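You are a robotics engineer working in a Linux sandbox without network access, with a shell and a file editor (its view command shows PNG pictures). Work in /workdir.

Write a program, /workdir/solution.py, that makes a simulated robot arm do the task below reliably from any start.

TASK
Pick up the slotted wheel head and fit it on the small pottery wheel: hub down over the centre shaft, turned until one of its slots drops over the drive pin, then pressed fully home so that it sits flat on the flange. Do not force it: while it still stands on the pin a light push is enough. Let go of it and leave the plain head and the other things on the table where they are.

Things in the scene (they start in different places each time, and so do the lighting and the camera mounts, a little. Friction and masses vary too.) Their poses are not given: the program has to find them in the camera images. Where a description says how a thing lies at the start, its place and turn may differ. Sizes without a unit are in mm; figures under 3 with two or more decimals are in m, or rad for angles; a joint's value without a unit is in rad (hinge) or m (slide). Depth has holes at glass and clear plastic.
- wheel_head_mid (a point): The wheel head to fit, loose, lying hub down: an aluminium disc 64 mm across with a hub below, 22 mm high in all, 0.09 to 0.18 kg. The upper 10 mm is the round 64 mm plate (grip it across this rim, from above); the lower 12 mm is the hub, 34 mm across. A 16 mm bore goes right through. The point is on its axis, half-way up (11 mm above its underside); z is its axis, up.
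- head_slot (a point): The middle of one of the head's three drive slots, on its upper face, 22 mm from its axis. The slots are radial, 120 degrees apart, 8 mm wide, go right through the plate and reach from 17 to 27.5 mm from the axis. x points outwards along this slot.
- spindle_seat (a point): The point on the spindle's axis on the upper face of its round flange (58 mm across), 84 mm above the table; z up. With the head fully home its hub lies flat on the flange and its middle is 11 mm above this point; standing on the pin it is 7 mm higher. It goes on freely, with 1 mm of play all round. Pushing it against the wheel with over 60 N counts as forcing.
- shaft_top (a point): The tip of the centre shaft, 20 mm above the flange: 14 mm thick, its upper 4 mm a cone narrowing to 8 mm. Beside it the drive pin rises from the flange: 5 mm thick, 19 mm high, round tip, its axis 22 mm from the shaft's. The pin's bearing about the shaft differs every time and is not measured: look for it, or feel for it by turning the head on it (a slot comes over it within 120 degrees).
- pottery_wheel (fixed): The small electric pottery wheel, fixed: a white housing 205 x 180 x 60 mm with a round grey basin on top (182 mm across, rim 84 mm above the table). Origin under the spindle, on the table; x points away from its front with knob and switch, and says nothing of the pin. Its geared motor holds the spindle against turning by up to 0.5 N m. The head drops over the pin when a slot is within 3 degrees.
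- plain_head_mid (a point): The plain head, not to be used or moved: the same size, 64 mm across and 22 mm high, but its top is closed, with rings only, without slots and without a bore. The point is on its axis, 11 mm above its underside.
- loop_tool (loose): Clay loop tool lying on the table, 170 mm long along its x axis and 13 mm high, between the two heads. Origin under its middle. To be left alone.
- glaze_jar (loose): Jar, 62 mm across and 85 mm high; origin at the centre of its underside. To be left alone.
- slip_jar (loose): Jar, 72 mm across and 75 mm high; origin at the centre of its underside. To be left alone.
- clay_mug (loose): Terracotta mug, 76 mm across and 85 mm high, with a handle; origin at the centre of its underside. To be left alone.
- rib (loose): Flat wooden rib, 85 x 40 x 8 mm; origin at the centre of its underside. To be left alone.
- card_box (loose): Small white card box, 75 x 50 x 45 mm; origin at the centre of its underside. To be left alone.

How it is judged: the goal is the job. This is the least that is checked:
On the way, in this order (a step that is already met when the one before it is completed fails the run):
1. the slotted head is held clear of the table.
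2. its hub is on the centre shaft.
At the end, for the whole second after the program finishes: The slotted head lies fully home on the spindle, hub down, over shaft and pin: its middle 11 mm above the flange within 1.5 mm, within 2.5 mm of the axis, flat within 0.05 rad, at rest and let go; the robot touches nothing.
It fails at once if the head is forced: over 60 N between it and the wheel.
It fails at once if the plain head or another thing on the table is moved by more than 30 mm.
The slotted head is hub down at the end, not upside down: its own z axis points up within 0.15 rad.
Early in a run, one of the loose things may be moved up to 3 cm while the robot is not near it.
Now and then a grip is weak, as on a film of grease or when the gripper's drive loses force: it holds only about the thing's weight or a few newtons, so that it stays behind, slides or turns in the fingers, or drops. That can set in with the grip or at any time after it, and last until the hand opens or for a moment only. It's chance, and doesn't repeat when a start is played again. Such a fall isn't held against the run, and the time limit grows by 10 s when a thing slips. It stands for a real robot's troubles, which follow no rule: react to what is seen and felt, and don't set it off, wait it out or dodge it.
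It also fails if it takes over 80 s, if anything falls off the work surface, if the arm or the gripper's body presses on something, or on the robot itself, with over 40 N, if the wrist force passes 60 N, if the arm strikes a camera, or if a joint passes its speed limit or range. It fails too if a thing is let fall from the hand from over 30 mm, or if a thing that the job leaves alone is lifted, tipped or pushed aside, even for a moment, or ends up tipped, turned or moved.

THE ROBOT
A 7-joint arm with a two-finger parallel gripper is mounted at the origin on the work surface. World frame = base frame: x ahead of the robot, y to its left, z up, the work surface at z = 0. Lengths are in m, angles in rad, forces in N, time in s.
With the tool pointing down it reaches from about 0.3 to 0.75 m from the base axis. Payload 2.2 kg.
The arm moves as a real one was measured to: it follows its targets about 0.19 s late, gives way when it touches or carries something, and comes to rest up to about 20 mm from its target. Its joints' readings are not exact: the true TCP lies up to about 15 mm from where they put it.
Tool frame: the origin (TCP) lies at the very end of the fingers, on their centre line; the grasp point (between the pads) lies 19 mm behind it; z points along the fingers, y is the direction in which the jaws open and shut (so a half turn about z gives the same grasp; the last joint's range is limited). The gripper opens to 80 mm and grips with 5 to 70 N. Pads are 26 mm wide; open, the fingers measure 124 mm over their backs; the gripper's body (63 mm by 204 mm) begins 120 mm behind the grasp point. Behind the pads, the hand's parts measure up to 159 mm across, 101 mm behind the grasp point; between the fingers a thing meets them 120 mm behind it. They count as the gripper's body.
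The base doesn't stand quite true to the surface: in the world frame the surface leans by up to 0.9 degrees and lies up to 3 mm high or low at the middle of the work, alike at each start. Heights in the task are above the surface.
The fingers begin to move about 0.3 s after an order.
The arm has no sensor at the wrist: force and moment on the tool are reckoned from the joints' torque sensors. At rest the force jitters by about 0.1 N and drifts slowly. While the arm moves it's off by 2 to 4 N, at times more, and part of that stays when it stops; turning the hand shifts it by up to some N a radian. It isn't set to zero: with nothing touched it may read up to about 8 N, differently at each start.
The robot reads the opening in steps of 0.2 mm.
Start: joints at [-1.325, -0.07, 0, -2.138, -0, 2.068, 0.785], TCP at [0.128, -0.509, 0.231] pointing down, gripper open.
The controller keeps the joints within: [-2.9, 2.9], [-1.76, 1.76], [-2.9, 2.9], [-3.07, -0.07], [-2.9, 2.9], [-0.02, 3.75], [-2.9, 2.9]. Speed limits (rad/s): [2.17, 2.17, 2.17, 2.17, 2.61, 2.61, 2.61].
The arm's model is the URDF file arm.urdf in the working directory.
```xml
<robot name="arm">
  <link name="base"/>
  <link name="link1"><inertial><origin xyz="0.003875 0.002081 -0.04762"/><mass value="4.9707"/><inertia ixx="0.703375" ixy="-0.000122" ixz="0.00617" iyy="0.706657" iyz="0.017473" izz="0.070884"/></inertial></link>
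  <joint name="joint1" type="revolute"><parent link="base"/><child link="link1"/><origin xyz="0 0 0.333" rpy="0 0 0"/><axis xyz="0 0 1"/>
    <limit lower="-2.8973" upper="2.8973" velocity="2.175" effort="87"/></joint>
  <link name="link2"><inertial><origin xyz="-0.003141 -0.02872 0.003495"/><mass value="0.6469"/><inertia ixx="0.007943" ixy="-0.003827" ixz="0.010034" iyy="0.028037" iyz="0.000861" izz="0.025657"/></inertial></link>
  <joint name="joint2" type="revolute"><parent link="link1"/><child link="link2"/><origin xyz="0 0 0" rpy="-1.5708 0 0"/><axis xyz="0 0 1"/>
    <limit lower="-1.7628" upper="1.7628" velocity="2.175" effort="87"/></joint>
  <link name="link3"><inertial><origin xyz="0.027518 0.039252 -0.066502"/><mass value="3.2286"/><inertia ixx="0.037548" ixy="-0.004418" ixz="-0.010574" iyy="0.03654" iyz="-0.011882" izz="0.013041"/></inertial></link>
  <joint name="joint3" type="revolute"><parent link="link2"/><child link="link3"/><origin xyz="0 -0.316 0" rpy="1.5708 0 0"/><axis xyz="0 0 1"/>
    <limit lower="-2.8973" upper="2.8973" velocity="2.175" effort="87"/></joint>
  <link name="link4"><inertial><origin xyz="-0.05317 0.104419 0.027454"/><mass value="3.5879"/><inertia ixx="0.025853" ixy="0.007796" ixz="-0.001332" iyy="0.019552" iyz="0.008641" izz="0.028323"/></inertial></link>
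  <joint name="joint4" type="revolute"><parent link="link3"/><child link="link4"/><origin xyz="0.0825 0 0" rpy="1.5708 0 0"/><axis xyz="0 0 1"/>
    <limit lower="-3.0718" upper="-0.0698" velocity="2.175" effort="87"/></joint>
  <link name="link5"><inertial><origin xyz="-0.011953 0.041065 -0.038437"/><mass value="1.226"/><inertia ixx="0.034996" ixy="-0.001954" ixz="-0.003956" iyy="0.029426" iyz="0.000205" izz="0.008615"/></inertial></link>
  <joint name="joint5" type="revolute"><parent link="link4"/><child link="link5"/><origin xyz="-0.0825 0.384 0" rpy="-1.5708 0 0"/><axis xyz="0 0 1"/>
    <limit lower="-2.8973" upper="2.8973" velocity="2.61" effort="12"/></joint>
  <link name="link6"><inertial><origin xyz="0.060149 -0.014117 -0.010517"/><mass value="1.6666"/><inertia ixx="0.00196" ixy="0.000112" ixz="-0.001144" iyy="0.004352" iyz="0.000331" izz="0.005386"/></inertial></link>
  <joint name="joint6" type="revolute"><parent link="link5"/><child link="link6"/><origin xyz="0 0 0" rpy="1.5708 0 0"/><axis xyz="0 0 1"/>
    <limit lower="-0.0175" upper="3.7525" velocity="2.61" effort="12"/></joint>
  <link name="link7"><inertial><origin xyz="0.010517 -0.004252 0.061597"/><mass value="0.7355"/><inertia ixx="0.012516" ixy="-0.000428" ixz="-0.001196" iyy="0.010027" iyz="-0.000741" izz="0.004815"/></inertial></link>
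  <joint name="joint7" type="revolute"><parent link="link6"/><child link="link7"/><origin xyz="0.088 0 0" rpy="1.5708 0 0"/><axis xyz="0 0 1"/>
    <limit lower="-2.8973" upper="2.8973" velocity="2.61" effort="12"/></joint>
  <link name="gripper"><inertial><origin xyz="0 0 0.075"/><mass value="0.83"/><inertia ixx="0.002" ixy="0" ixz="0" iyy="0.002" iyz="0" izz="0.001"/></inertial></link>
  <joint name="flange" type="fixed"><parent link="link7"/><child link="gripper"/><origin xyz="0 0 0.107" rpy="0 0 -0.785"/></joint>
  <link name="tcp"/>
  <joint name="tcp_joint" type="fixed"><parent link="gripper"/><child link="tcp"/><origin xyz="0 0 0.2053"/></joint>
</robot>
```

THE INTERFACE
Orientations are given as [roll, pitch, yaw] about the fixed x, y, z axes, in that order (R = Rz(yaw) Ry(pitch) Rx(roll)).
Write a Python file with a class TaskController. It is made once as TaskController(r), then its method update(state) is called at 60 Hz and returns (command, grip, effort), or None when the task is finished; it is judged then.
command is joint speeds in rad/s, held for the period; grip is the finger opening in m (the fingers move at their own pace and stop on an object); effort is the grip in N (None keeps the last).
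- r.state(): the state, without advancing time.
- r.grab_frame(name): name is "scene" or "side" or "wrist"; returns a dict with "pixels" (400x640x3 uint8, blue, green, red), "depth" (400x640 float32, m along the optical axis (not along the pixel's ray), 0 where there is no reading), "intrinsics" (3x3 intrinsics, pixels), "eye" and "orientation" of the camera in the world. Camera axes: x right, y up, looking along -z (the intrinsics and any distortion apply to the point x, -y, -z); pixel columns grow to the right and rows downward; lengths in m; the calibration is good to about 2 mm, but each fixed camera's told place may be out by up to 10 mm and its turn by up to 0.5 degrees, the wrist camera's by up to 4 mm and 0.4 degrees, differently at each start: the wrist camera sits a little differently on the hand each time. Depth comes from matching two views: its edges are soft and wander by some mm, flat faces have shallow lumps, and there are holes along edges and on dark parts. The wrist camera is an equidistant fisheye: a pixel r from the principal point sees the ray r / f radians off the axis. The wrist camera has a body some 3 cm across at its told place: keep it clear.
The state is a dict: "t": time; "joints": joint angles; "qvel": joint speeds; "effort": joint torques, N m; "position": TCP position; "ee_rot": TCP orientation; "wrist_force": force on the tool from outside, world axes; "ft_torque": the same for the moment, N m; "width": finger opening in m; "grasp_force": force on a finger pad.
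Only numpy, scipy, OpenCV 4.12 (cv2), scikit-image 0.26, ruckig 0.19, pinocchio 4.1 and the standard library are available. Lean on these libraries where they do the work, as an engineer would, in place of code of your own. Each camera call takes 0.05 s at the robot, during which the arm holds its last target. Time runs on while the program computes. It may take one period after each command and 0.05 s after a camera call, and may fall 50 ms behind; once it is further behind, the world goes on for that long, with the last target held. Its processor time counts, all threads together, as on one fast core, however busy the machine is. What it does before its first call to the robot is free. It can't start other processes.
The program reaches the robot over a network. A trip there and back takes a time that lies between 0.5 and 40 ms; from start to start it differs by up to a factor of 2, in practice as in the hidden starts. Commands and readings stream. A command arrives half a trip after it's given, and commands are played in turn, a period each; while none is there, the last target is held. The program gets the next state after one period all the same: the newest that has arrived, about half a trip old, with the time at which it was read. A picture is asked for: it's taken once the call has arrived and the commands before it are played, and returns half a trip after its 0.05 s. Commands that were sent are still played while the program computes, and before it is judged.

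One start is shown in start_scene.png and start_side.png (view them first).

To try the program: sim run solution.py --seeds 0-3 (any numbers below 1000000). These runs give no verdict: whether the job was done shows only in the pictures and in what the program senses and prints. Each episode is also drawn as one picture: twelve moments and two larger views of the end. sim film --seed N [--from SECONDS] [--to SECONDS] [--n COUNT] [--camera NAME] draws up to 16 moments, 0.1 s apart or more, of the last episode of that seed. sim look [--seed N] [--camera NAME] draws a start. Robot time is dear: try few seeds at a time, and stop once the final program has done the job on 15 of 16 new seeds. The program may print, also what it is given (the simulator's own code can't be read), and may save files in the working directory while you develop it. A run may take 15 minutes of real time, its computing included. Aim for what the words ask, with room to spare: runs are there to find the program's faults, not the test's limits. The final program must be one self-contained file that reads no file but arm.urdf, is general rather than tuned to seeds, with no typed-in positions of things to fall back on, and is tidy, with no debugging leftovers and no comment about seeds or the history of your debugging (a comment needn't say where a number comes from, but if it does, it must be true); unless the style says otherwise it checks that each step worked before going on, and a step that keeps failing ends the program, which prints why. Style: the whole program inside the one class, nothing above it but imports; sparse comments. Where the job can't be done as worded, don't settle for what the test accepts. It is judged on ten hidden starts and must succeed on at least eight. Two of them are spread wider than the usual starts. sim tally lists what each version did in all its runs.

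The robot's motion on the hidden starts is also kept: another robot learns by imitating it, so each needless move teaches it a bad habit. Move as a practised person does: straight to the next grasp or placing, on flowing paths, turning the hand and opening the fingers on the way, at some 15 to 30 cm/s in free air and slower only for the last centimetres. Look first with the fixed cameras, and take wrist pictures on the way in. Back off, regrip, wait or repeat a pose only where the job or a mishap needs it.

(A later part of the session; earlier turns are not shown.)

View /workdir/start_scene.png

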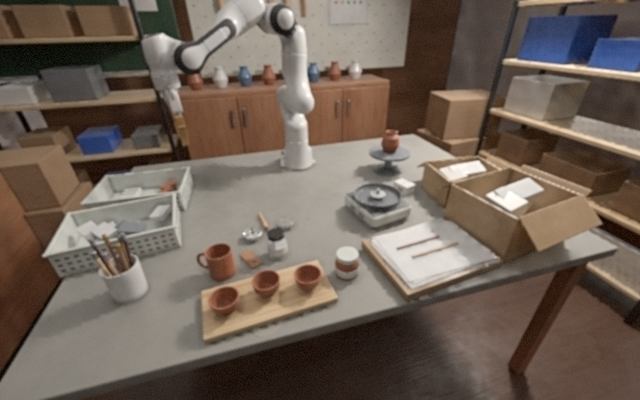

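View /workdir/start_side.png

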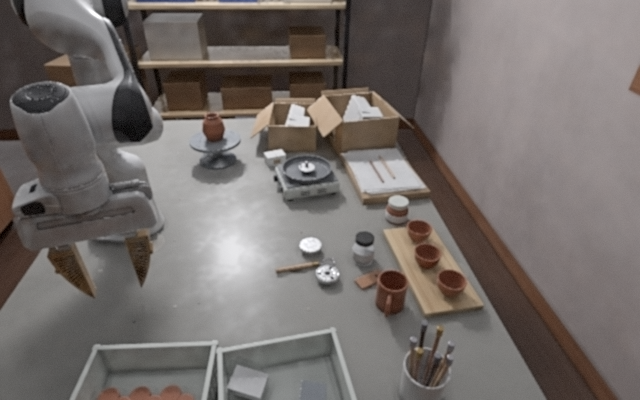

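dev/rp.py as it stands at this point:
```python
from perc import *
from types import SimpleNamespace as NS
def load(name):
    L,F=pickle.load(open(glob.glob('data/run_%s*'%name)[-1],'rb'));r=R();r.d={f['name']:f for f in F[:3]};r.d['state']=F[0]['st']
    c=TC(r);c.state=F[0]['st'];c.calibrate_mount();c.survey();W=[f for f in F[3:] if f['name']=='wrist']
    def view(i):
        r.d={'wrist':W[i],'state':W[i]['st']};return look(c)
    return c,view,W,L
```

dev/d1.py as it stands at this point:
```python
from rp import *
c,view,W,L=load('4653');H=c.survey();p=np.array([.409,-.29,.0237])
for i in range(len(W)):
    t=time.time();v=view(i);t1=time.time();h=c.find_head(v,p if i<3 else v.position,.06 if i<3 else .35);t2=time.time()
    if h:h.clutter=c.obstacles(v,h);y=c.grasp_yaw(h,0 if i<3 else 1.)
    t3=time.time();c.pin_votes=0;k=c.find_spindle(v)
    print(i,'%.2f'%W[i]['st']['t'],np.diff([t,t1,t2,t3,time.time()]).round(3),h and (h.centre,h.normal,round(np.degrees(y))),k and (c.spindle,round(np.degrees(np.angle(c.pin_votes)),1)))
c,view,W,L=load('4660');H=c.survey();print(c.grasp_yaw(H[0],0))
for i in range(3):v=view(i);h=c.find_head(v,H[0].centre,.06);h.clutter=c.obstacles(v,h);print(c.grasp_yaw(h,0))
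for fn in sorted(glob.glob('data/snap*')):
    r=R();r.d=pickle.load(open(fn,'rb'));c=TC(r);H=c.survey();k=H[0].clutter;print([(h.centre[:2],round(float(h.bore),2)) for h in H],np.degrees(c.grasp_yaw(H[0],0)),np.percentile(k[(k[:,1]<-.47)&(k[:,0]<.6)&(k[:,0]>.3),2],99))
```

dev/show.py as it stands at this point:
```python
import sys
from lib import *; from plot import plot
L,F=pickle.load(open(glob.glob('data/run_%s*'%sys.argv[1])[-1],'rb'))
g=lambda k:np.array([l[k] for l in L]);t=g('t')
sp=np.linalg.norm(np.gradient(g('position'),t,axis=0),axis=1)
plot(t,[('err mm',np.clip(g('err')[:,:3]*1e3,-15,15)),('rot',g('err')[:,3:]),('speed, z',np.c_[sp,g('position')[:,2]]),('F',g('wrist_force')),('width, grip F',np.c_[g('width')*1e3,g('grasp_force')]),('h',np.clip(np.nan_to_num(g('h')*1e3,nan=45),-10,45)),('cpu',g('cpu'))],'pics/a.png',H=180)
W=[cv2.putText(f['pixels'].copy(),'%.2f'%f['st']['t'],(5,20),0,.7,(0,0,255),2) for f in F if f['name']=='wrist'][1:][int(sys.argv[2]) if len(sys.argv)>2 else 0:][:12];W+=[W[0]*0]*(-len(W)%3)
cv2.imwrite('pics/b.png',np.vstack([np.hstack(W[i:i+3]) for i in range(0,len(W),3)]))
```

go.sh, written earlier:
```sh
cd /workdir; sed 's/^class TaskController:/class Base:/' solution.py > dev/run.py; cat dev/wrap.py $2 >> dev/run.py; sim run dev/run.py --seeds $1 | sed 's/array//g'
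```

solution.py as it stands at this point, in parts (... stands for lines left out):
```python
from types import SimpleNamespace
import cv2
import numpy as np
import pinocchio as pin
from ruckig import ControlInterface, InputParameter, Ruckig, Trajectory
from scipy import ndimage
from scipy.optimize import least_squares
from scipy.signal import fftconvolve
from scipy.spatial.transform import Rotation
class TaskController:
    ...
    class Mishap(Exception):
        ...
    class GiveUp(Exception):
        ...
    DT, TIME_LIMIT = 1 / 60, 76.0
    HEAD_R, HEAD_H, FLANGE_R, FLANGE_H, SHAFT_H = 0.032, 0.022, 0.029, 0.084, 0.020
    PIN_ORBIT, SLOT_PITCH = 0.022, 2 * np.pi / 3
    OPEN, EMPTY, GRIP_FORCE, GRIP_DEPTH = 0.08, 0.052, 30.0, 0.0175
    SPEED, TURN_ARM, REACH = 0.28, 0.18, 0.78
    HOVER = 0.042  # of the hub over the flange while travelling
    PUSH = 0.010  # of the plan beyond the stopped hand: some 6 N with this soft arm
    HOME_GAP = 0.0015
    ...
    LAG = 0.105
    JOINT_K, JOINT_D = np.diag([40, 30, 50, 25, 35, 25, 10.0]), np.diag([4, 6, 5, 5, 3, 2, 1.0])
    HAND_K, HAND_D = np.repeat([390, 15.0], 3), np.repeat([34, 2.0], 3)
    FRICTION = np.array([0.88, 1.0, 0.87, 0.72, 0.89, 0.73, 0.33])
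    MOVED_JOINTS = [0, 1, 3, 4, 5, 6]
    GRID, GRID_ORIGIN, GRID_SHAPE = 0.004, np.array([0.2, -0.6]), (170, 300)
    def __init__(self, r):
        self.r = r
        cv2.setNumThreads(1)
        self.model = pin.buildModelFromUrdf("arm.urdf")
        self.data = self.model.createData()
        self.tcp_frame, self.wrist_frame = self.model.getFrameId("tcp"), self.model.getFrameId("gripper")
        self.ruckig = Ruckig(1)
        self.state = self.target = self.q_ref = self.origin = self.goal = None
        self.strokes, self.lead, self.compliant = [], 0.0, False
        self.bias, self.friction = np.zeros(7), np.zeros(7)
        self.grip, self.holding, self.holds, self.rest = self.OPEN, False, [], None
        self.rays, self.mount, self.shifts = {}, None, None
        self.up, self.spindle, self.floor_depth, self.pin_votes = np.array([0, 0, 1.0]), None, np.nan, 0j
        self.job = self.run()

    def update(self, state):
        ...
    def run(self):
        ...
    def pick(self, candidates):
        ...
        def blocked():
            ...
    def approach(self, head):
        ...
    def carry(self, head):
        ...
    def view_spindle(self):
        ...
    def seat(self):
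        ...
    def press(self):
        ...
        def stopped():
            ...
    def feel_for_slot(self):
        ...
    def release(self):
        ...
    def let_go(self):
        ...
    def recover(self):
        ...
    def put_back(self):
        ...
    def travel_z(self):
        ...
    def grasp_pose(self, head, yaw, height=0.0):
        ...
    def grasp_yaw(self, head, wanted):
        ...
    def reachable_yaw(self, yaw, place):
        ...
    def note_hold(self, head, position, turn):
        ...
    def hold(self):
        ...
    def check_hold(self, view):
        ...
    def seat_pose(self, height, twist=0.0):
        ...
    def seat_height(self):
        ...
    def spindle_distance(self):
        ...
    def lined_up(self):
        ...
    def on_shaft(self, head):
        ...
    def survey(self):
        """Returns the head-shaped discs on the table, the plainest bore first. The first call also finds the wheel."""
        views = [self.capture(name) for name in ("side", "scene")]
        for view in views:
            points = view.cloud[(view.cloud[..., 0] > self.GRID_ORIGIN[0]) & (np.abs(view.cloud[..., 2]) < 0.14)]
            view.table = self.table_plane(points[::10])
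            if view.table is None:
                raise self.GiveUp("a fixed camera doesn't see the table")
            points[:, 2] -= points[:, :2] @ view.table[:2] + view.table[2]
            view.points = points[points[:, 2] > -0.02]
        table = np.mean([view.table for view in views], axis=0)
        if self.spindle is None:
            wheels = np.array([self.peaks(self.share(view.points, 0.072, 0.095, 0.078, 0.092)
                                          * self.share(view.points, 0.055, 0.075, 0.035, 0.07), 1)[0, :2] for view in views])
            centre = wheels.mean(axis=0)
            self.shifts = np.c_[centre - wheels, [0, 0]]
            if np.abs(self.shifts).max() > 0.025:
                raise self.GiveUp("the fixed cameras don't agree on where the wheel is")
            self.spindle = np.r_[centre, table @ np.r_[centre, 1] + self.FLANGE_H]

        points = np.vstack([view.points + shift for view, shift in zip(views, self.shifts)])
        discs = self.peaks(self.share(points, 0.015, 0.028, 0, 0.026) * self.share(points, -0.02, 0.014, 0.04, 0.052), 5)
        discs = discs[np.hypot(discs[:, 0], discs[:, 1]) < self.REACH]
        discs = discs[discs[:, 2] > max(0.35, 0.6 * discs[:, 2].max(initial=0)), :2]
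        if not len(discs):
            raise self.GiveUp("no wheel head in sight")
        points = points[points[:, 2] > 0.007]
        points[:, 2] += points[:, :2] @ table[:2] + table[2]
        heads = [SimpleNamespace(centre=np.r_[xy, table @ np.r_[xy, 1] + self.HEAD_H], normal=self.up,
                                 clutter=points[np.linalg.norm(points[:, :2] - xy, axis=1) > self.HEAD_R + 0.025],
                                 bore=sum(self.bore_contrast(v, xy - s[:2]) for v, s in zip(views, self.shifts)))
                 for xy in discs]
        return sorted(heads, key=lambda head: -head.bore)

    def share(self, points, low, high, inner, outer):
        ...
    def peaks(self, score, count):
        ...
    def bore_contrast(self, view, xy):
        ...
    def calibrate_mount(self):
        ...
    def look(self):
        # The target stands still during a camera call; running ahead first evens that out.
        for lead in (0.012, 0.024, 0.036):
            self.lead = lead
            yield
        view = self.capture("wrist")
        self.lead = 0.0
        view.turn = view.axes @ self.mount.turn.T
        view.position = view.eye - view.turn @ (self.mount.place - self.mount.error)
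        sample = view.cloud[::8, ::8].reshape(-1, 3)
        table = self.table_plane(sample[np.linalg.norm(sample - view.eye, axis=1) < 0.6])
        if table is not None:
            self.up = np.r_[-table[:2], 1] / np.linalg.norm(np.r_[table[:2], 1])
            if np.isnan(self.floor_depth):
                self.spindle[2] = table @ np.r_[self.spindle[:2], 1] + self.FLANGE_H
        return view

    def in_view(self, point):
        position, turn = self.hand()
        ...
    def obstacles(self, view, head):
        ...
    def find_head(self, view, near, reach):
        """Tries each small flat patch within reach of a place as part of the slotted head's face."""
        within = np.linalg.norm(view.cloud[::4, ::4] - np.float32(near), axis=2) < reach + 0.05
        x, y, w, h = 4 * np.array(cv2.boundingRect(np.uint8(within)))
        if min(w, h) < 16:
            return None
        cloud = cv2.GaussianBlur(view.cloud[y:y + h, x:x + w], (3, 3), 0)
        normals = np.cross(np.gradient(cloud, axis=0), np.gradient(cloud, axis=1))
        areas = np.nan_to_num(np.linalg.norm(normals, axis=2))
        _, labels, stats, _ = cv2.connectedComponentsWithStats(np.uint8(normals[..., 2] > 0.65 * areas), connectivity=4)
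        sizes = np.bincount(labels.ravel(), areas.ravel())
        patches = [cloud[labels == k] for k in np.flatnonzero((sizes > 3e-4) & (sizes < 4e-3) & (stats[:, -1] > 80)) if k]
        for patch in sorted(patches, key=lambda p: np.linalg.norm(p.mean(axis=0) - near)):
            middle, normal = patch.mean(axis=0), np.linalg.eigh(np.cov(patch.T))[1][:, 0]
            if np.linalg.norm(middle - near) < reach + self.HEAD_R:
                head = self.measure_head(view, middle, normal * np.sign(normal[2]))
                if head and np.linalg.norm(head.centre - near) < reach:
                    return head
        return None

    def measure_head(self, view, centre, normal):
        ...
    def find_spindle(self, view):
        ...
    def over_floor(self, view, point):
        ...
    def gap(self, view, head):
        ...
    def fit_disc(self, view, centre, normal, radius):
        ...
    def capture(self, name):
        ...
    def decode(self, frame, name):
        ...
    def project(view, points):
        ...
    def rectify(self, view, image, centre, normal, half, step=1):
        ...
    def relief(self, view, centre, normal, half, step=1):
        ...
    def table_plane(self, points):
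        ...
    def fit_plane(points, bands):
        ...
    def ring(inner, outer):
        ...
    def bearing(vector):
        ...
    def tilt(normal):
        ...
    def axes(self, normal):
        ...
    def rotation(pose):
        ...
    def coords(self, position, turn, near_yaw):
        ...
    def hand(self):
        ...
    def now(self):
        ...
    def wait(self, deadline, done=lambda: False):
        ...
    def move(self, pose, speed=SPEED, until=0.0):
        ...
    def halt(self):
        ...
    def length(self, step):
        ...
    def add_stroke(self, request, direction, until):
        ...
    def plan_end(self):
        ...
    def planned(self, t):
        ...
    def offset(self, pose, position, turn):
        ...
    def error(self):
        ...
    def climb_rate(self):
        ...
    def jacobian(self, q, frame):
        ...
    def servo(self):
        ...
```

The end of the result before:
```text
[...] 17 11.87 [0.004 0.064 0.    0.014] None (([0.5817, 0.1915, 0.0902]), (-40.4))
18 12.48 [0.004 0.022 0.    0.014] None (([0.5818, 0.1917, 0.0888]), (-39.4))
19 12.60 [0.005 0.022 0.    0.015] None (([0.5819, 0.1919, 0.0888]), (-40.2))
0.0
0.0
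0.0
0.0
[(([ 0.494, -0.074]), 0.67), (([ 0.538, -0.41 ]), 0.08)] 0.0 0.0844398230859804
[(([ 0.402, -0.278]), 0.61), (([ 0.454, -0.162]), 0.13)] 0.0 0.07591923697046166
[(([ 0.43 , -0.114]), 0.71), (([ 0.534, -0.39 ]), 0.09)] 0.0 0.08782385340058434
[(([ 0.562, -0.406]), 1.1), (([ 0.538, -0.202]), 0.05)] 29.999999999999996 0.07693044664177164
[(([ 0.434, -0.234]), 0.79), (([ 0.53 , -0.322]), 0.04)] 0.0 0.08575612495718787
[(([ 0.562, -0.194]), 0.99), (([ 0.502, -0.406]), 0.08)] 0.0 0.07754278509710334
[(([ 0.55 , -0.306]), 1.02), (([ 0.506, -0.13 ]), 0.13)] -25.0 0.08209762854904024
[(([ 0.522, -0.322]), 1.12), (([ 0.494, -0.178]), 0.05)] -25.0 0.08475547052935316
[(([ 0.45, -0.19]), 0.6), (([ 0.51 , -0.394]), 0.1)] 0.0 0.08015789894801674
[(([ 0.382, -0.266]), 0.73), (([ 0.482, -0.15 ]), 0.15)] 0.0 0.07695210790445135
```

```bash
cd /workdir; cat > dev/d2.py <<'E'
from rp import *
c,view,W,L=load('4653');T=[];U=[];V=[]
for i,(u,v0) in((0,(160,155)),(12,(300,230)),(16,(305,220)),(17,(305,235)),(18,(305,235))):
    v=view(i);cl=cv2.GaussianBlur(v.cloud[v0-75:v0+75,u-75:u+75],(3,3),0)
    n=np.cross(np.gradient(cl,axis=0),np.gradient(cl,axis=1));a=np.linalg.norm(n,axis=2)
    _,lab=cv2.connectedComponents(np.uint8(n[...,2]>.65*a),connectivity=4);pal=np.random.default_rng(0).integers(60,255,(999,3)).astype(np.uint8);pal[0]=0
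    T.append(pal[lab]);U.append(W[i]['pixels'][v0-75:v0+75,u-75:u+75])
    d=v.depth[v0-75:v0+75,u-75:u+75];bend=np.abs(cv2.GaussianBlur(d,(3,3),0)-cv2.blur(d,(7,7)))
    _,lab=cv2.connectedComponents(np.uint8((n[...,2]>.65*a)&(bend<.0025*d)),connectivity=4);V.append(pal[lab])
cv2.imwrite('pics/a.png',cv2.resize(np.vstack([np.hstack(U),np.hstack(T),np.hstack(V)]),None,fx=2.4,fy=2.4,interpolation=0))
E
python dev/d2.py
```

View /workdir/pics/a.png

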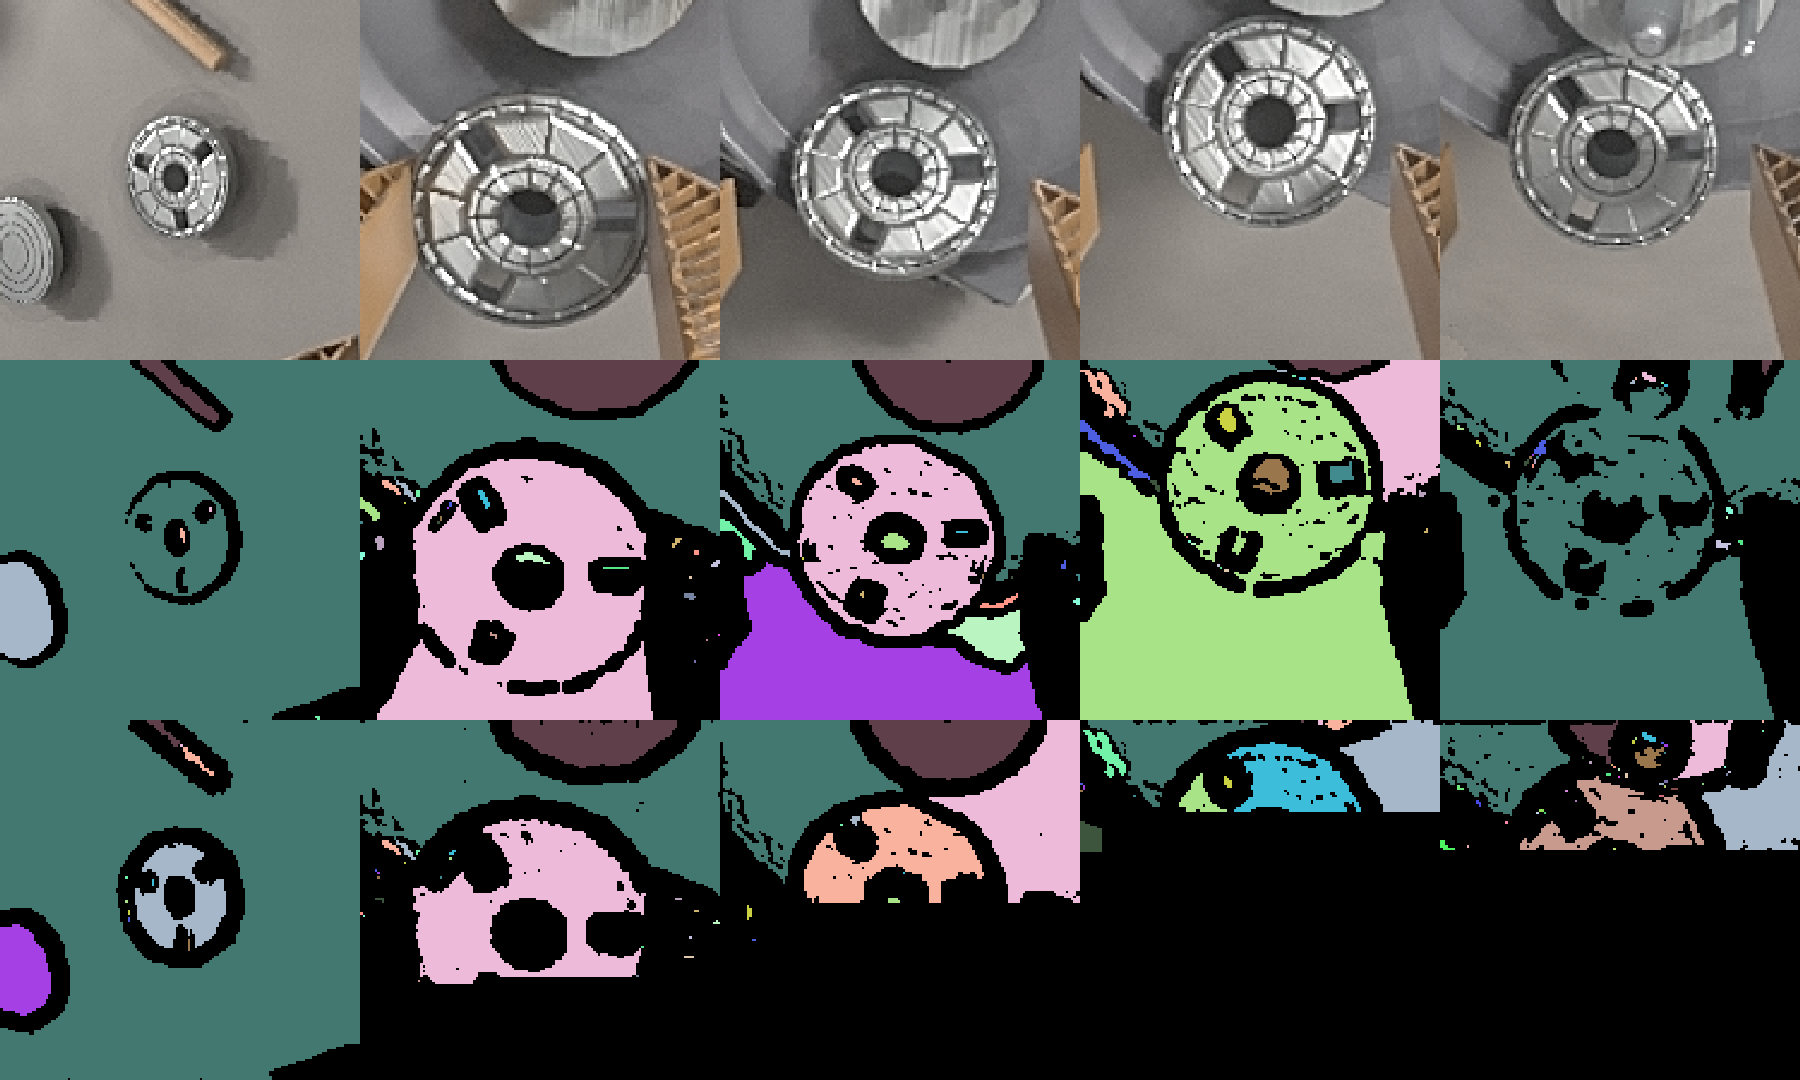

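```bash
cd /workdir; python - <<'E'
s=open('/workdir/solution.py').read()
a=s.index("        cloud = cv2.GaussianBlur(view.cloud[y:y + h");b=s.index("                head = self.measure_head(view, middle")
s=s[:a]+"""        cloud, depth = view.cloud[y:y + h, x:x + w], view.depth[y:y + h, x:x + w]
        bend = np.abs(cv2.GaussianBlur(depth, (3, 3), 0) - cv2.GaussianBlur(depth, (7, 7), 3))
        flat = cv2.morphologyEx(np.uint8(bend < 0.002 * depth), cv2.MORPH_OPEN, np.ones((3, 3)))
        _, labels = cv2.connectedComponents(flat, connectivity=4)
        areas = np.bincount(labels.ravel(), np.nan_to_num(depth / view.intrinsics[0, 0]).ravel() ** 2)
        patches = [cloud[labels == k] for k in np.flatnonzero((areas > 1.5e-4) & (areas < 4e-3)) if k]
        for patch in sorted(patches, key=lambda p: np.linalg.norm(p.mean(axis=0) - near)):
            middle, normal = patch.mean(axis=0), np.linalg.eigh(np.cov(patch.T))[1][:, 0]
            if np.linalg.norm(middle - near) < reach + self.HEAD_R and abs(normal[2]) > 0.6:
"""+s[b:]
open('/workdir/solution.py','w').write(s)
E
python dev/d1.py | sed 's/array//g;s/np.float64//g' | head -24; bash dev/go.sh 1-4
```

```text
0 1.22 [0.007 0.029 0.013 0.001] (([ 0.4048, -0.2929,  0.0223]), ([-0.0091,  0.011 ,  0.9999]), 0) False
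1 1.77 [0.007 0.022 0.015 0.001] (([ 0.4091, -0.2904,  0.0237]), ([-0.0198,  0.0066,  0.9998]), 0) False
2 2.44 [0.008 0.022 0.017 0.001] (([ 0.4102, -0.2886,  0.0236]), ([-0.019 ,  0.013 ,  0.9997]), 0) False
3 3.83 [0.007 0.033 0.015 0.001] (([ 0.4103, -0.2887,  0.0501]), ([-0.0232,  0.0092,  0.9997]), 57) False
4 5.54 [0.007 0.044 0.013 0.022] (([0.5199, 0.0571, 0.1429]), ([-0.0066,  0.0014,  1.    ]), 57) (([0.58  , 0.189 , 0.0911]), (-42.2))
5 5.75 [0.006 0.047 0.014 0.021] (([0.5386, 0.1153, 0.1431]), ([-0.0064,  0.0005,  1.    ]), 57) (([0.5803, 0.1901, 0.0913]), (-41.9))
6 5.90 [0.007 0.045 0.013 0.021] (([0.5489, 0.1471, 0.1431]), ([-0.0028,  0.0001,  1.    ]), 57) (([0.5807, 0.1905, 0.0913]), (-40.3))
7 6.65 [0.007 0.05  0.01  0.022] (([0.5321, 0.1547, 0.1414]), ([-0.0207, -0.0066,  0.9998]), 57) (([0.5805, 0.1912, 0.0916]), (-41.0))
8 6.85 [0.006 0.049 0.016 0.02 ] (([0.5267, 0.1472, 0.143 ]), ([-0.0269, -0.0071,  0.9996]), 57) (([0.5802, 0.1909, 0.0917]), (-39.6))
9 7.04 [0.007 0.048 0.013 0.022] (([0.5268, 0.1483, 0.1432]), ([-0.0277, -0.007 ,  0.9996]), 57) (([0.5803, 0.191 , 0.0917]), (-39.5))
10 7.67 [0.007 0.047 0.017 0.02 ] (([0.534 , 0.1504, 0.0958]), ([0.124 , 0.1275, 0.9841]), 82) (([0.5803, 0.191 , 0.0917]), (-40.3))
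11 7.96 [0.007 0.052 0.018 0.021] (([0.534 , 0.1505, 0.0958]), ([0.1262, 0.127 , 0.9838]), 82) (([0.5801, 0.1912, 0.0916]), (-39.7))
12 9.54 [0.007 0.044 0.018 0.021] (([0.5327, 0.1489, 0.1144]), ([0.1342, 0.1321, 0.9821]), 57) (([0.5807, 0.1914, 0.0907]), (-40.4))
13 10.12 [0.007 0.051 0.014 0.021] (([0.5289, 0.1473, 0.1405]), ([0.0084, 0.0247, 0.9997]), 57) (([0.5803, 0.191 , 0.0915]), (-41.1))
14 10.33 [0.007 0.042 0.014 0.02 ] (([0.5259, 0.1459, 0.1354]), ([-0.0268, -0.0114,  0.9996]), 57) (([0.5805, 0.1909, 0.0918]), (-40.0))
15 10.53 [0.006 0.042 0.013 0.021] (([0.5276, 0.1478, 0.1383]), ([-0.0326, -0.0141,  0.9994]), 57) (([0.5803, 0.1911, 0.0917]), (-41.0))
16 11.19 [0.007 0.044 0.013 0.018] (([0.5336, 0.1508, 0.0982]), ([0.4069, 0.417 , 0.8127]), 27) (([0.5804, 0.191 , 0.0917]), (-40.2))
17 11.87 [0.006 0.039 0.015 0.02 ] (([0.5348, 0.1513, 0.0964]), ([0.4109, 0.4125, 0.813 ]), 57) (([0.5817, 0.1915, 0.0902]), (-40.4))
18 12.48 [0.007 0.051 0.017 0.019] (([0.5349, 0.1508, 0.0953]), ([0.406 , 0.4129, 0.8153]), 47) (([0.5818, 0.1917, 0.0888]), (-39.4))
19 12.60 [0.005 0.053 0.018 0.02 ] (([0.5348, 0.1512, 0.0951]), ([0.4074, 0.4141, 0.814 ]), 57) (([0.5819, 0.1919, 0.0888]), (-40.2))
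0.0
0.0
0.0
0.0
seed 1: ran (9.92 s, 0.12 s of it while the program computed)
  peaks (forces smoothed over 0.04 s; joint_speed as a share of its limit): {'wrist_N': 7.65, 'joint_speed': 0.28}
  printed:
    log 4653_16394
    0.33 yaw 0
    1.26 find_head (([ 404.6, -293. ,   21.9]), ([-6.4, 18.2]))
    1.26 yaw 0
    1.68 find_head (([ 407.9, -291.2,   23.4]), ([-16.9,  13.7]))
    1.68 yaw 0
    2.30 find_head (([ 409.8, -288.9,   23.6]), ([-18.4,  10.4]))
    3.18 hold [ -0.2   0.3 -17.6] [ 2.3 -3.7] 95.8 1 w 60.4 F 30
    3.63 hold [ -0.3  -0.  -17.3] [-0.   1.1] 95.3 2 w 60.4 F 30
    5.28 hold [ -0.3   0.  -17.3] [-0.6  1.8] 95.0 3 w 60.4 F 30
    5.28 spindle True [579.6 188.6  91.2] -41.1 d 146
    5.46 hold [ -0.3  -0.1 -17.2] [-0.4  2.1] 93.7 4 w 60.4 F 30
    5.46 spindle True [580.1 189.6  91.4] -41.7 d 98
    5.62 hold [ -0.3  -0.  -17.3] [-0.9  0. ] 95.1 5 w 60.4 F 30
    5.62 spindle True [580.7 190.4  91.4] -41.1 d 59
    6.03 press err [ 0.5  0.7  0.4  2.2 -2.8  1.7] h 33.0
    7.22 hold [ -0.4  -0.  -17.4] [-0.3  2.9] 95.7 6 w 60.4 F 30
    7.22 gap -0.2 off [ 0.1  0.  21.2] err [ -0.5  -0.1 -11.1   0.2   1.7   0.4]
    8.53 find_head (([581.8, 190.1, 112.9]), ([-28.5,  -7.7]))
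    8.53 gap -0.2 off [ 1.1 -0.3 21.4] err [-0.1  0.3  0.1  0.4  0.3  0.4]
    The slotted head is home.
seed 2: ran (10.37 s, 0.1 s of it while the program computed)
  peaks (forces smoothed over 0.04 s; joint_speed as a share of its limit): {'wrist_N': 8.76, 'joint_speed': 0.36}
  printed:
    log 4633_16400
    0.29 yaw 25
    1.53 find_head (([ 574.7, -416.9,   22.1]), ([-13.3,  19.9]))
    1.53 yaw -5
    1.96 find_head (([ 576.7, -415.5,   22.8]), ([-18.1,  23.6]))
    1.96 yaw -5
    2.60 find_head (([ 578. , -413.4,   22.7]), ([-14.6,  16.6]))
    3.50 hold [  0.6  -0.1 -17.9] [-0.7 -4.9] 68.0 1 w 60.4 F 30
    3.94 hold [ -0.3   0.1 -17.8] [-1.2  0.4] 67.1 2 w 60.4 F 30
    5.77 hold [ -0.1   0.3 -17.9] [-1.9  0.8] 66.9 3 w 60.4 F 30
    5.77 spindle True [555.4 108.9  86. ] 12.3 d 136
    5.91 hold [ -0.1   0.4 -17.8] [-1.7  1.4] 66.7 4 w 60.4 F 30
    5.91 spindle True [555.5 109.8  86.7] 12.6 d 96
    6.07 hold [ -0.1   0.4 -17.8] [-1.1  2.1] 67.2 5 w 60.4 F 30
    6.07 spindle True [555.7 110.9  87.2] 12.0 d 57
    6.53 press err [ 0.4  0.4  0.1  0.7 -3.   1.9] h 32.9
    7.69 hold [ -0.2  -0.  -18. ] [-4.3  1. ] 67.5 6 w 60.4 F 30
    7.69 gap -0.1 off [-0.7  0.4 22.1] err [  0.1  -0.6 -11.9   0.    0.8   0.6]
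    8.98 find_head (([556.1, 111. , 109.5]), ([-33.5,  -4.3]))
    8.98 gap -0.1 off [ 0.4  0.1 22.3] err [-0.   0.4  0.   0.9  0.4  0.8]
    The slotted head is home.
seed 3: ran (10.1 s, 0.07 s of it while the program computed)
  peaks (forces smoothed over 0.04 s; joint_speed as a share of its limit): {'wrist_N': 8.94, 'joint_speed': 0.36}
  printed:
    log 4455_16401
    0.27 yaw 0
    1.82 find_head (([ 565.2, -210.3,   25. ]), ([-21.1,  13.9]))
    1.82 yaw 0
    2.27 find_head (([ 587.9, -217.4,   26.2]), ([-21.1,   6.3]))
    2.27 yaw 0
    2.88 find_head (([ 587.7, -215.9,   25.8]), ([-22.6,   8.5]))
    3.76 hold [  0.1  -0.1 -17.4] [2.  0.1] 62.8 1 w 60.4 F 29
    4.21 hold [ -0.6   0.1 -17.6] [-0.4  0.5] 62.7 2 w 60.4 F 30
    5.22 hold [ -0.4  -0.  -17.6] [0.1 1.7] 62.8 3 w 60.4 F 30
    5.22 spindle True [536.7 101.8  88. ] -141.2 d 137
    5.37 hold [ -0.3  -0.  -17.6] [0.5 0.3] 62.3 4 w 60.4 F 30
    5.37 spindle True [537.1 102.6  88.7] -139.8 d 97
    5.53 hold [ -0.6  -0.2 -17.6] [-0.1  0.5] 62.0 5 w 60.4 F 30
    5.53 spindle True [537.3 103.3  89.1] -139.7 d 57
    6.26 press err [ 0.5  0.2  0.   2.2 -2.7  1. ] h 33.7
    7.42 hold [ -0.6  -0.3 -17.8] [0.3 4.3] 62.5 6 w 60.4 F 30
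    7.42 gap -0.0 off [-0.1  0.7 22.4] err [ -0.5  -0.7 -12.2  -0.4   2.9  -2.4]
    8.71 find_head (([537.9, 103.4, 111.6]), ([-28.3,  -4.8]))
    8.71 gap -0.0 off [ 0.6  0.  22.4] err [0.2 0.  0.  0.4 0.4 0.3]
    The slotted head is home.
seed 4: ran (10.2 s, 0.08 s of it while the program computed)
  peaks (forces smoothed over 0.04 s; joint_speed as a share of its limit): {'wrist_N': 6.85, 'joint_speed': 0.57}
  printed:
    log 4803_16401
    0.28 yaw 0
    1.41 find_head (([ 445.9, -247.3,   19.8]), ([-11.3,  16.3]))
    1.41 yaw 0
    1.84 find_head (([ 449. , -245.3,   21.3]), ([-15.6,  11. ]))
    1.84 yaw 0
    2.46 find_head (([ 450.4, -243.7,   21.5]), ([-21.9,   8.5]))
    3.34 hold [ -0.3   0.1 -17.4] [ 5.9 -2.4] 97.7 1 w 60.4 F 30
    3.78 hold [ -0.7   0.  -17.3] [0.2 1.4] 97.9 2 w 60.4 F 30
    5.10 hold [ -0.6  -0.  -17.3] [0.2 0.5] 97.7 3 w 60.4 F 30
    5.10 spindle True [622.2 135.4  88.4] 15.5 d 149
    5.28 hold [ -0.5  -0.  -17.3] [0.9 1.3] 98.2 4 w 60.4 F 30
    5.28 spindle True [622.5 135.9  88.6] 14.2 d 98
    5.46 hold [ -0.6  -0.2 -17.3] [-0.7  2.5] 97.6 5 w 60.4 F 30
    5.46 spindle True [623.3 136.7  88.7] 13.6 d 59
    6.31 press err [ 0.8  1.2  0.2  2.  -3.8  0.6] h 33.6
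    7.51 hold [ -0.8   0.1 -17.4] [1.7 1.8] 98.0 6 w 60.4 F 30
    7.51 gap -0.1 off [ 0.  -0.2 21.4] err [ -0.7   0.1 -11.3  -0.6   2.5  -0.6]
    8.81 find_head (([624.5, 136. , 110.2]), ([-29. ,  -4.3]))
    8.81 gap -0.1 off [ 1.2 -0.6 21.5] err [-0.   0.2  0.1  0.4  0.2  0.5]
    The slotted head is home.
seed 1 drawn, picture: /workdir/pics/film_17_1.png
seed 2 drawn, picture: /workdir/pics/film_17_2.png
seed 3 drawn, picture: /workdir/pics/film_17_3.png
seed 4 drawn, picture: /workdir/pics/film_17_4.png
4 run
```

```bash
cd /workdir; python dev/show.py 4633_16400
```

View /workdir/pics/a.png

View /workdir/pics/b.png

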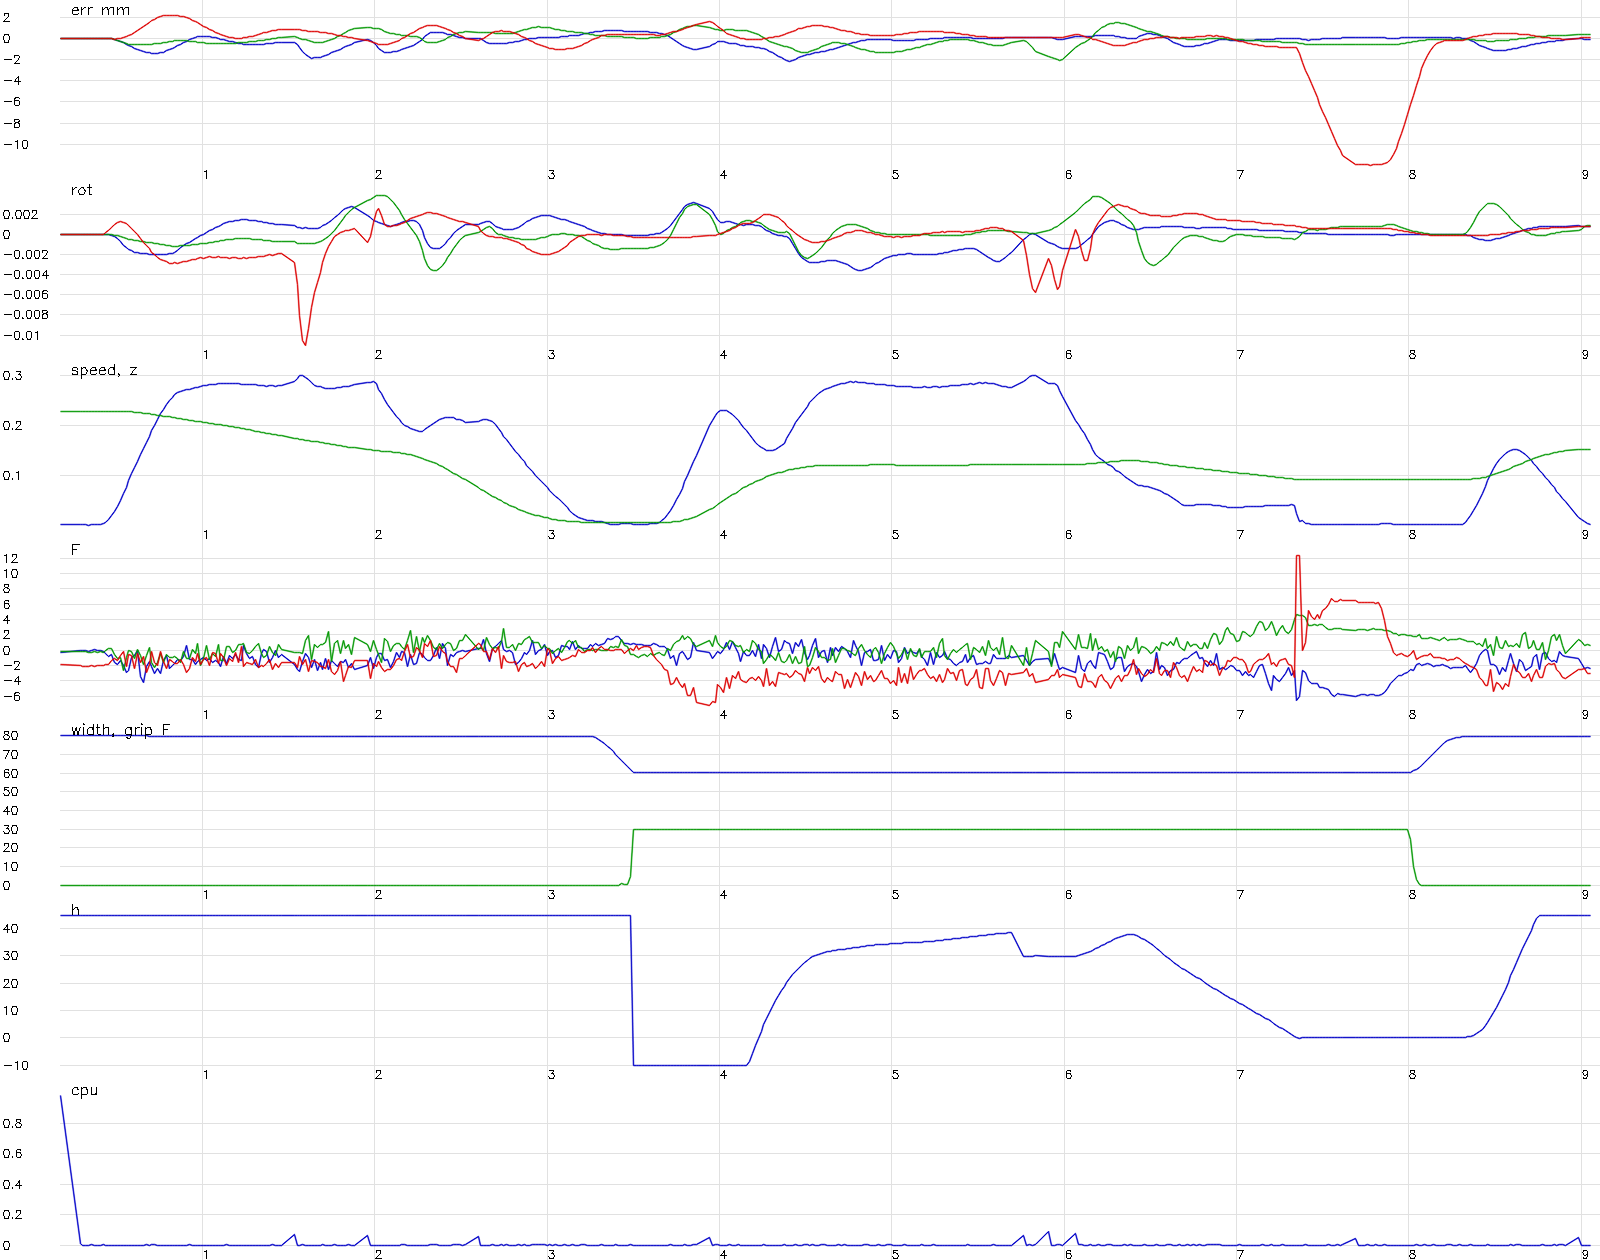

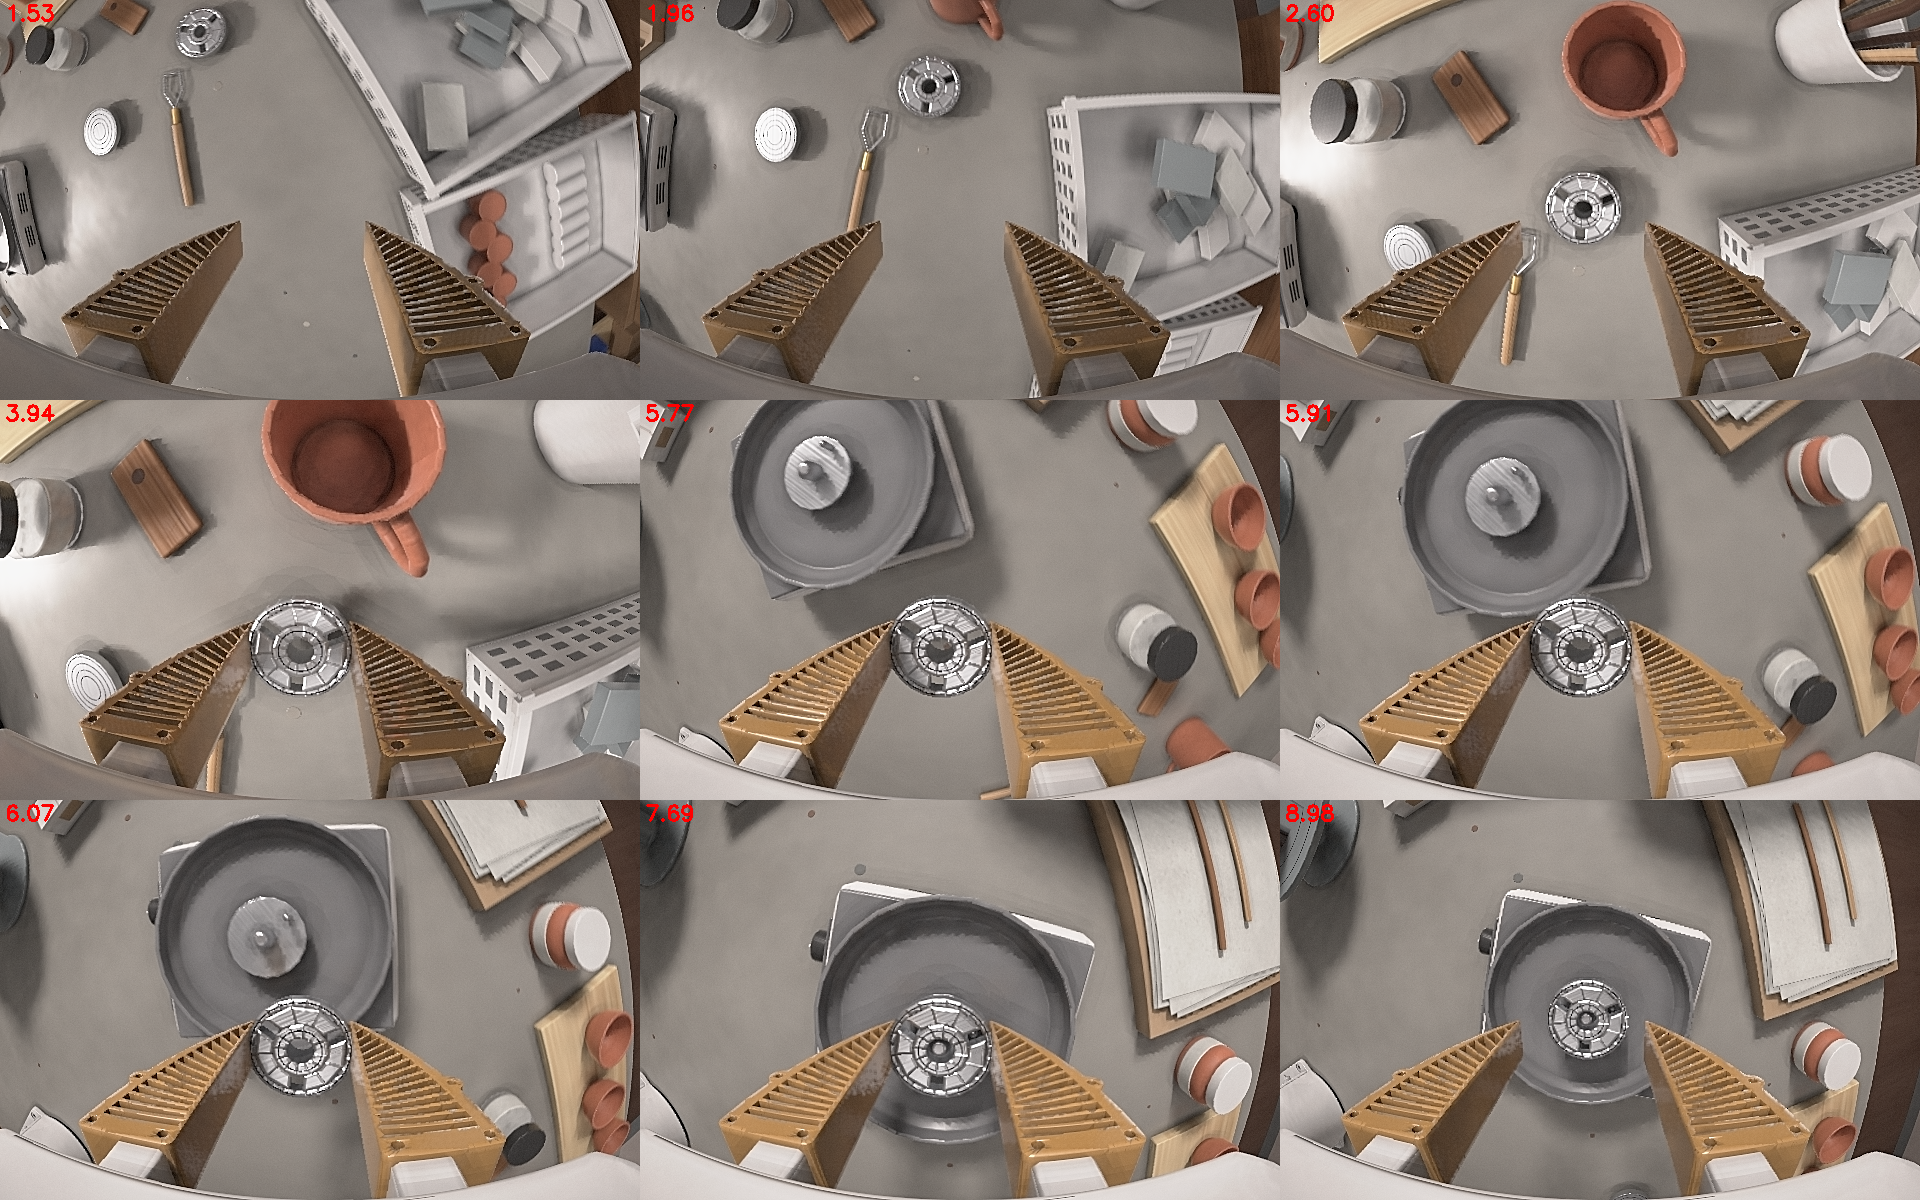

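```bash
cd /workdir; python - <<'E'
s=open('/workdir/solution.py').read()
def rep(a,b):
    global s
    assert s.count(a)==1,(s.count(a),a)
    s=s.replace(a,b)
rep("""        table = self.table_plane(sample[np.linalg.norm(sample - view.eye, axis=1) < 0.6])
        if table is not None:
            self.up = np.r_[-table[:2], 1] / np.linalg.norm(np.r_[table[:2], 1])
            if np.isnan(self.floor_depth):
                self.spindle[2] = table @ np.r_[self.spindle[:2], 1] + self.FLANGE_H
""","""        table = self.table_plane(sample[np.linalg.norm(sample - view.eye, axis=1) < 0.6])
        if table is not None:
            self.up = np.r_[-table[:2], 1] / np.linalg.norm(np.r_[table[:2], 1])
            if np.isnan(self.floor_depth):
                # The plane seen from the wrist holds only nearby; the fixed cameras give the slope beyond.
                way = self.spindle[:2] - view.eye[:2]
                beyond = way * max(0.0, 1 - 0.15 / (np.linalg.norm(way) + 1e-9))
                self.spindle[2] = table @ np.r_[self.spindle[:2] - beyond, 1] + self.slope @ beyond + self.FLANGE_H
""")
rep("""            self.spindle = np.r_[centre, table @ np.r_[centre, 1] + self.FLANGE_H]
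""","""            self.spindle, self.slope = np.r_[centre, table @ np.r_[centre, 1] + self.FLANGE_H], table[:2]
""")
rep("self.rays, self.mount, self.shifts = {}, None, None","self.rays, self.mount, self.shifts, self.slope = {}, None, None, None")
open('/workdir/solution.py','w').write(s)
E
cat > dev/inj.py <<'E'
class TaskController(TaskController):
    done=False; t_open=None
    def find_spindle(s,v):
        o=s.pin_votes;k=super().find_spindle(v)
        if k and not s.done:
            s.pin_votes=o+(s.pin_votes-o)*np.exp(1j*np.radians(PIN)); s.spindle=s.spindle+[OFF*1e-3,0,0]
        return k
    def press(s):
        s.done=True; return (yield from super().press())
    def update(s,st):
        o=super().update(st)
        if o and s.t_open is None and s.holding and DROP(s): s.t_open=s.now; s.p('DROP',st['position']*1e3)
        if o and s.t_open and s.now<s.t_open+.12: return o[0],.07,o[2]
        return o
E
inj(){ echo "PIN=$2;OFF=$3;DROP=lambda s:$4" > dev/i.py; cat dev/inj.py >> dev/i.py; bash dev/go.sh $1 dev/i.py | grep -v " hold \| yaw " ; }; declare -f inj > dev/inj.sh
inj 5 9 0 False; inj 6 -45 0 False; inj 7 0 6 False
```

```text
seed 5: ran (18.07 s, 0.08 s of it while the program computed)
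  peaks (forces smoothed over 0.04 s; joint_speed as a share of its limit): {'wrist_N': 10.89, 'joint_speed': 0.54}
  printed:
    log 4454_16509
    1.68 find_head (([ 440.6, -127.5,   21.6]), ([-19.1,   9.8]))
    2.12 find_head (([ 442.9, -124.8,   23.6]), ([-25.5,   9. ]))
    2.73 find_head (([ 443.5, -121.9,   23.9]), ([-26.9,   4.8]))
    5.07 spindle True [610.3 171.8  91.3] -171.1 d 154
    5.27 spindle True [610.2 172.3  91.3] -169.7 d 99
    5.44 spindle True [610.3 172.9  91.2] -169.6 d 58
    6.26 press err [ 0.6  0.9  0.   2.  -3.2  0.6] h 33.9
    7.42 gap 2.4 off [ 0.8  0.2 23.7] err [ -1.1   0.1 -13.7  -1.2   5.7  -1.2]
    7.4 s: the head stands on the pin, turning it.
    7.42 FEEL
    14.97 press err [ 2.3  2.5 -7.1 -1.8 -8.5 16.7] h -1.1
    15.39 gap 0.1 off [-2.8 -2.6 20.9] err [  2.4   2.5 -10.6  -2.1  -8.8   9.8]
    16.68 find_head (([608.8, 170.1, 111.7]), ([-29.6,  -0.2]))
    16.68 gap -0.0 off [-1.6 -2.9 20.5] err [-0.1  0.1 -0.2 -1.1  0.7 -0.7]
    The slotted head is home.
seed 5 drawn, picture: /workdir/pics/film_18_5.png
1 run
seed 6: ran (15.09 s, 0.06 s of it while the program computed)
  peaks (forces smoothed over 0.04 s; joint_speed as a share of its limit): {'wrist_N': 10.37, 'joint_speed': 0.26}
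  printed:
    log 4645_16557
    1.57 find_head (([ 551.1, -324.8,   23.4]), ([-11.3,  13.1]))
    2.00 find_head (([ 552.9, -323.6,   24. ]), ([-22.1,  10. ]))
    2.62 find_head (([ 553.9, -321.9,   23.7]), ([-18.3,  11.3]))
    5.40 spindle True [582.  114.4  87.8] 166.3 d 137
    5.55 spindle True [582.2 115.   88.4] 166.8 d 94
    5.69 spindle True [582.6 115.7  88.7] 165.7 d 59
    6.16 press err [ 0.3  0.8  0.8  3.  -2.7  0.5] h 33.1
    7.17 gap 6.1 off [ 0.1  0.9 28.1] err [ -0.7  -1.1 -14.5  -0.3   3.9  -0.8]
    7.2 s: the head stands on the pin, turning it.
    7.17 FEEL
    11.73 press err [ 0.8 -1.1 -7.  -3.3 -3.3  1.4] h 2.9
    12.41 gap -0.1 off [ 0.   0.9 21.9] err [ -0.6  -1.2 -11.7  -2.3   0.3   1.8]
    13.70 find_head (([583.5, 116. , 110.8]), ([-25.9,  -0.4]))
    13.70 gap -0.2 off [ 0.8  0.3 22.1] err [ 0.  -0.1  0.1 -0.8  0.1  0.1]
    The slotted head is home.
seed 6 drawn, picture: /workdir/pics/film_19_6.png
1 run
seed 7: ran (13.55 s, 0.12 s of it while the program computed)
  peaks (forces smoothed over 0.04 s; joint_speed as a share of its limit): {'wrist_N': 8.0, 'joint_speed': 0.41}
  printed:
    log 4472_16606
    1.53 find_head (([ 531.7, -345.2,   19.5]), ([-9.5,  8.7]))
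    1.97 find_head (([ 534.6, -344.2,   20.7]), ([-18.5,  12.9]))
    2.59 find_head (([ 535.7, -342.9,   20.8]), ([-17.6,  11.2]))
    5.81 spindle True [591.2 182.   86.1] -86.6 d 135
    5.95 spindle True [591.6 182.5  86.7] -86.0 d 96
    6.12 spindle True [591.9 183.3  87.1] -86.1 d 55
    6.88 press err [ 0.4  0.7  0.1  2.7 -2.5  1.6] h 33.8
    7.57 gap 19.4 off [ 1.   0.1 41.5] err [ -2.1  -0.2 -14.8  -2.3   9.2  -0.6]
    7.6 s: the head stands 19 mm high, lifting it off.
    8.73 spindle True [592.2 184.7  88.2] -86.7 d 57
    8.93 spindle True [591.9 184.8  88.2] -84.1 d 60
    9.65 press err [-0.4 -0.7 -0.7 -1.9  1.2  0.4] h 34.6
    10.86 gap -0.1 off [ 0.1  0.3 20.9] err [ -0.5  -0.3 -10.8  -1.8   2.8   0.8]
    12.16 find_head (([592.8, 184.4, 109.2]), ([-26.1,   0.4]))
    12.16 gap -0.1 off [ 0.9 -0.3 21. ] err [-0.1  0.3  0.1  0.   0.4  0.1]
    The slotted head is home.
seed 7 drawn, picture: /workdir/pics/film_20_7.png
1 run
```

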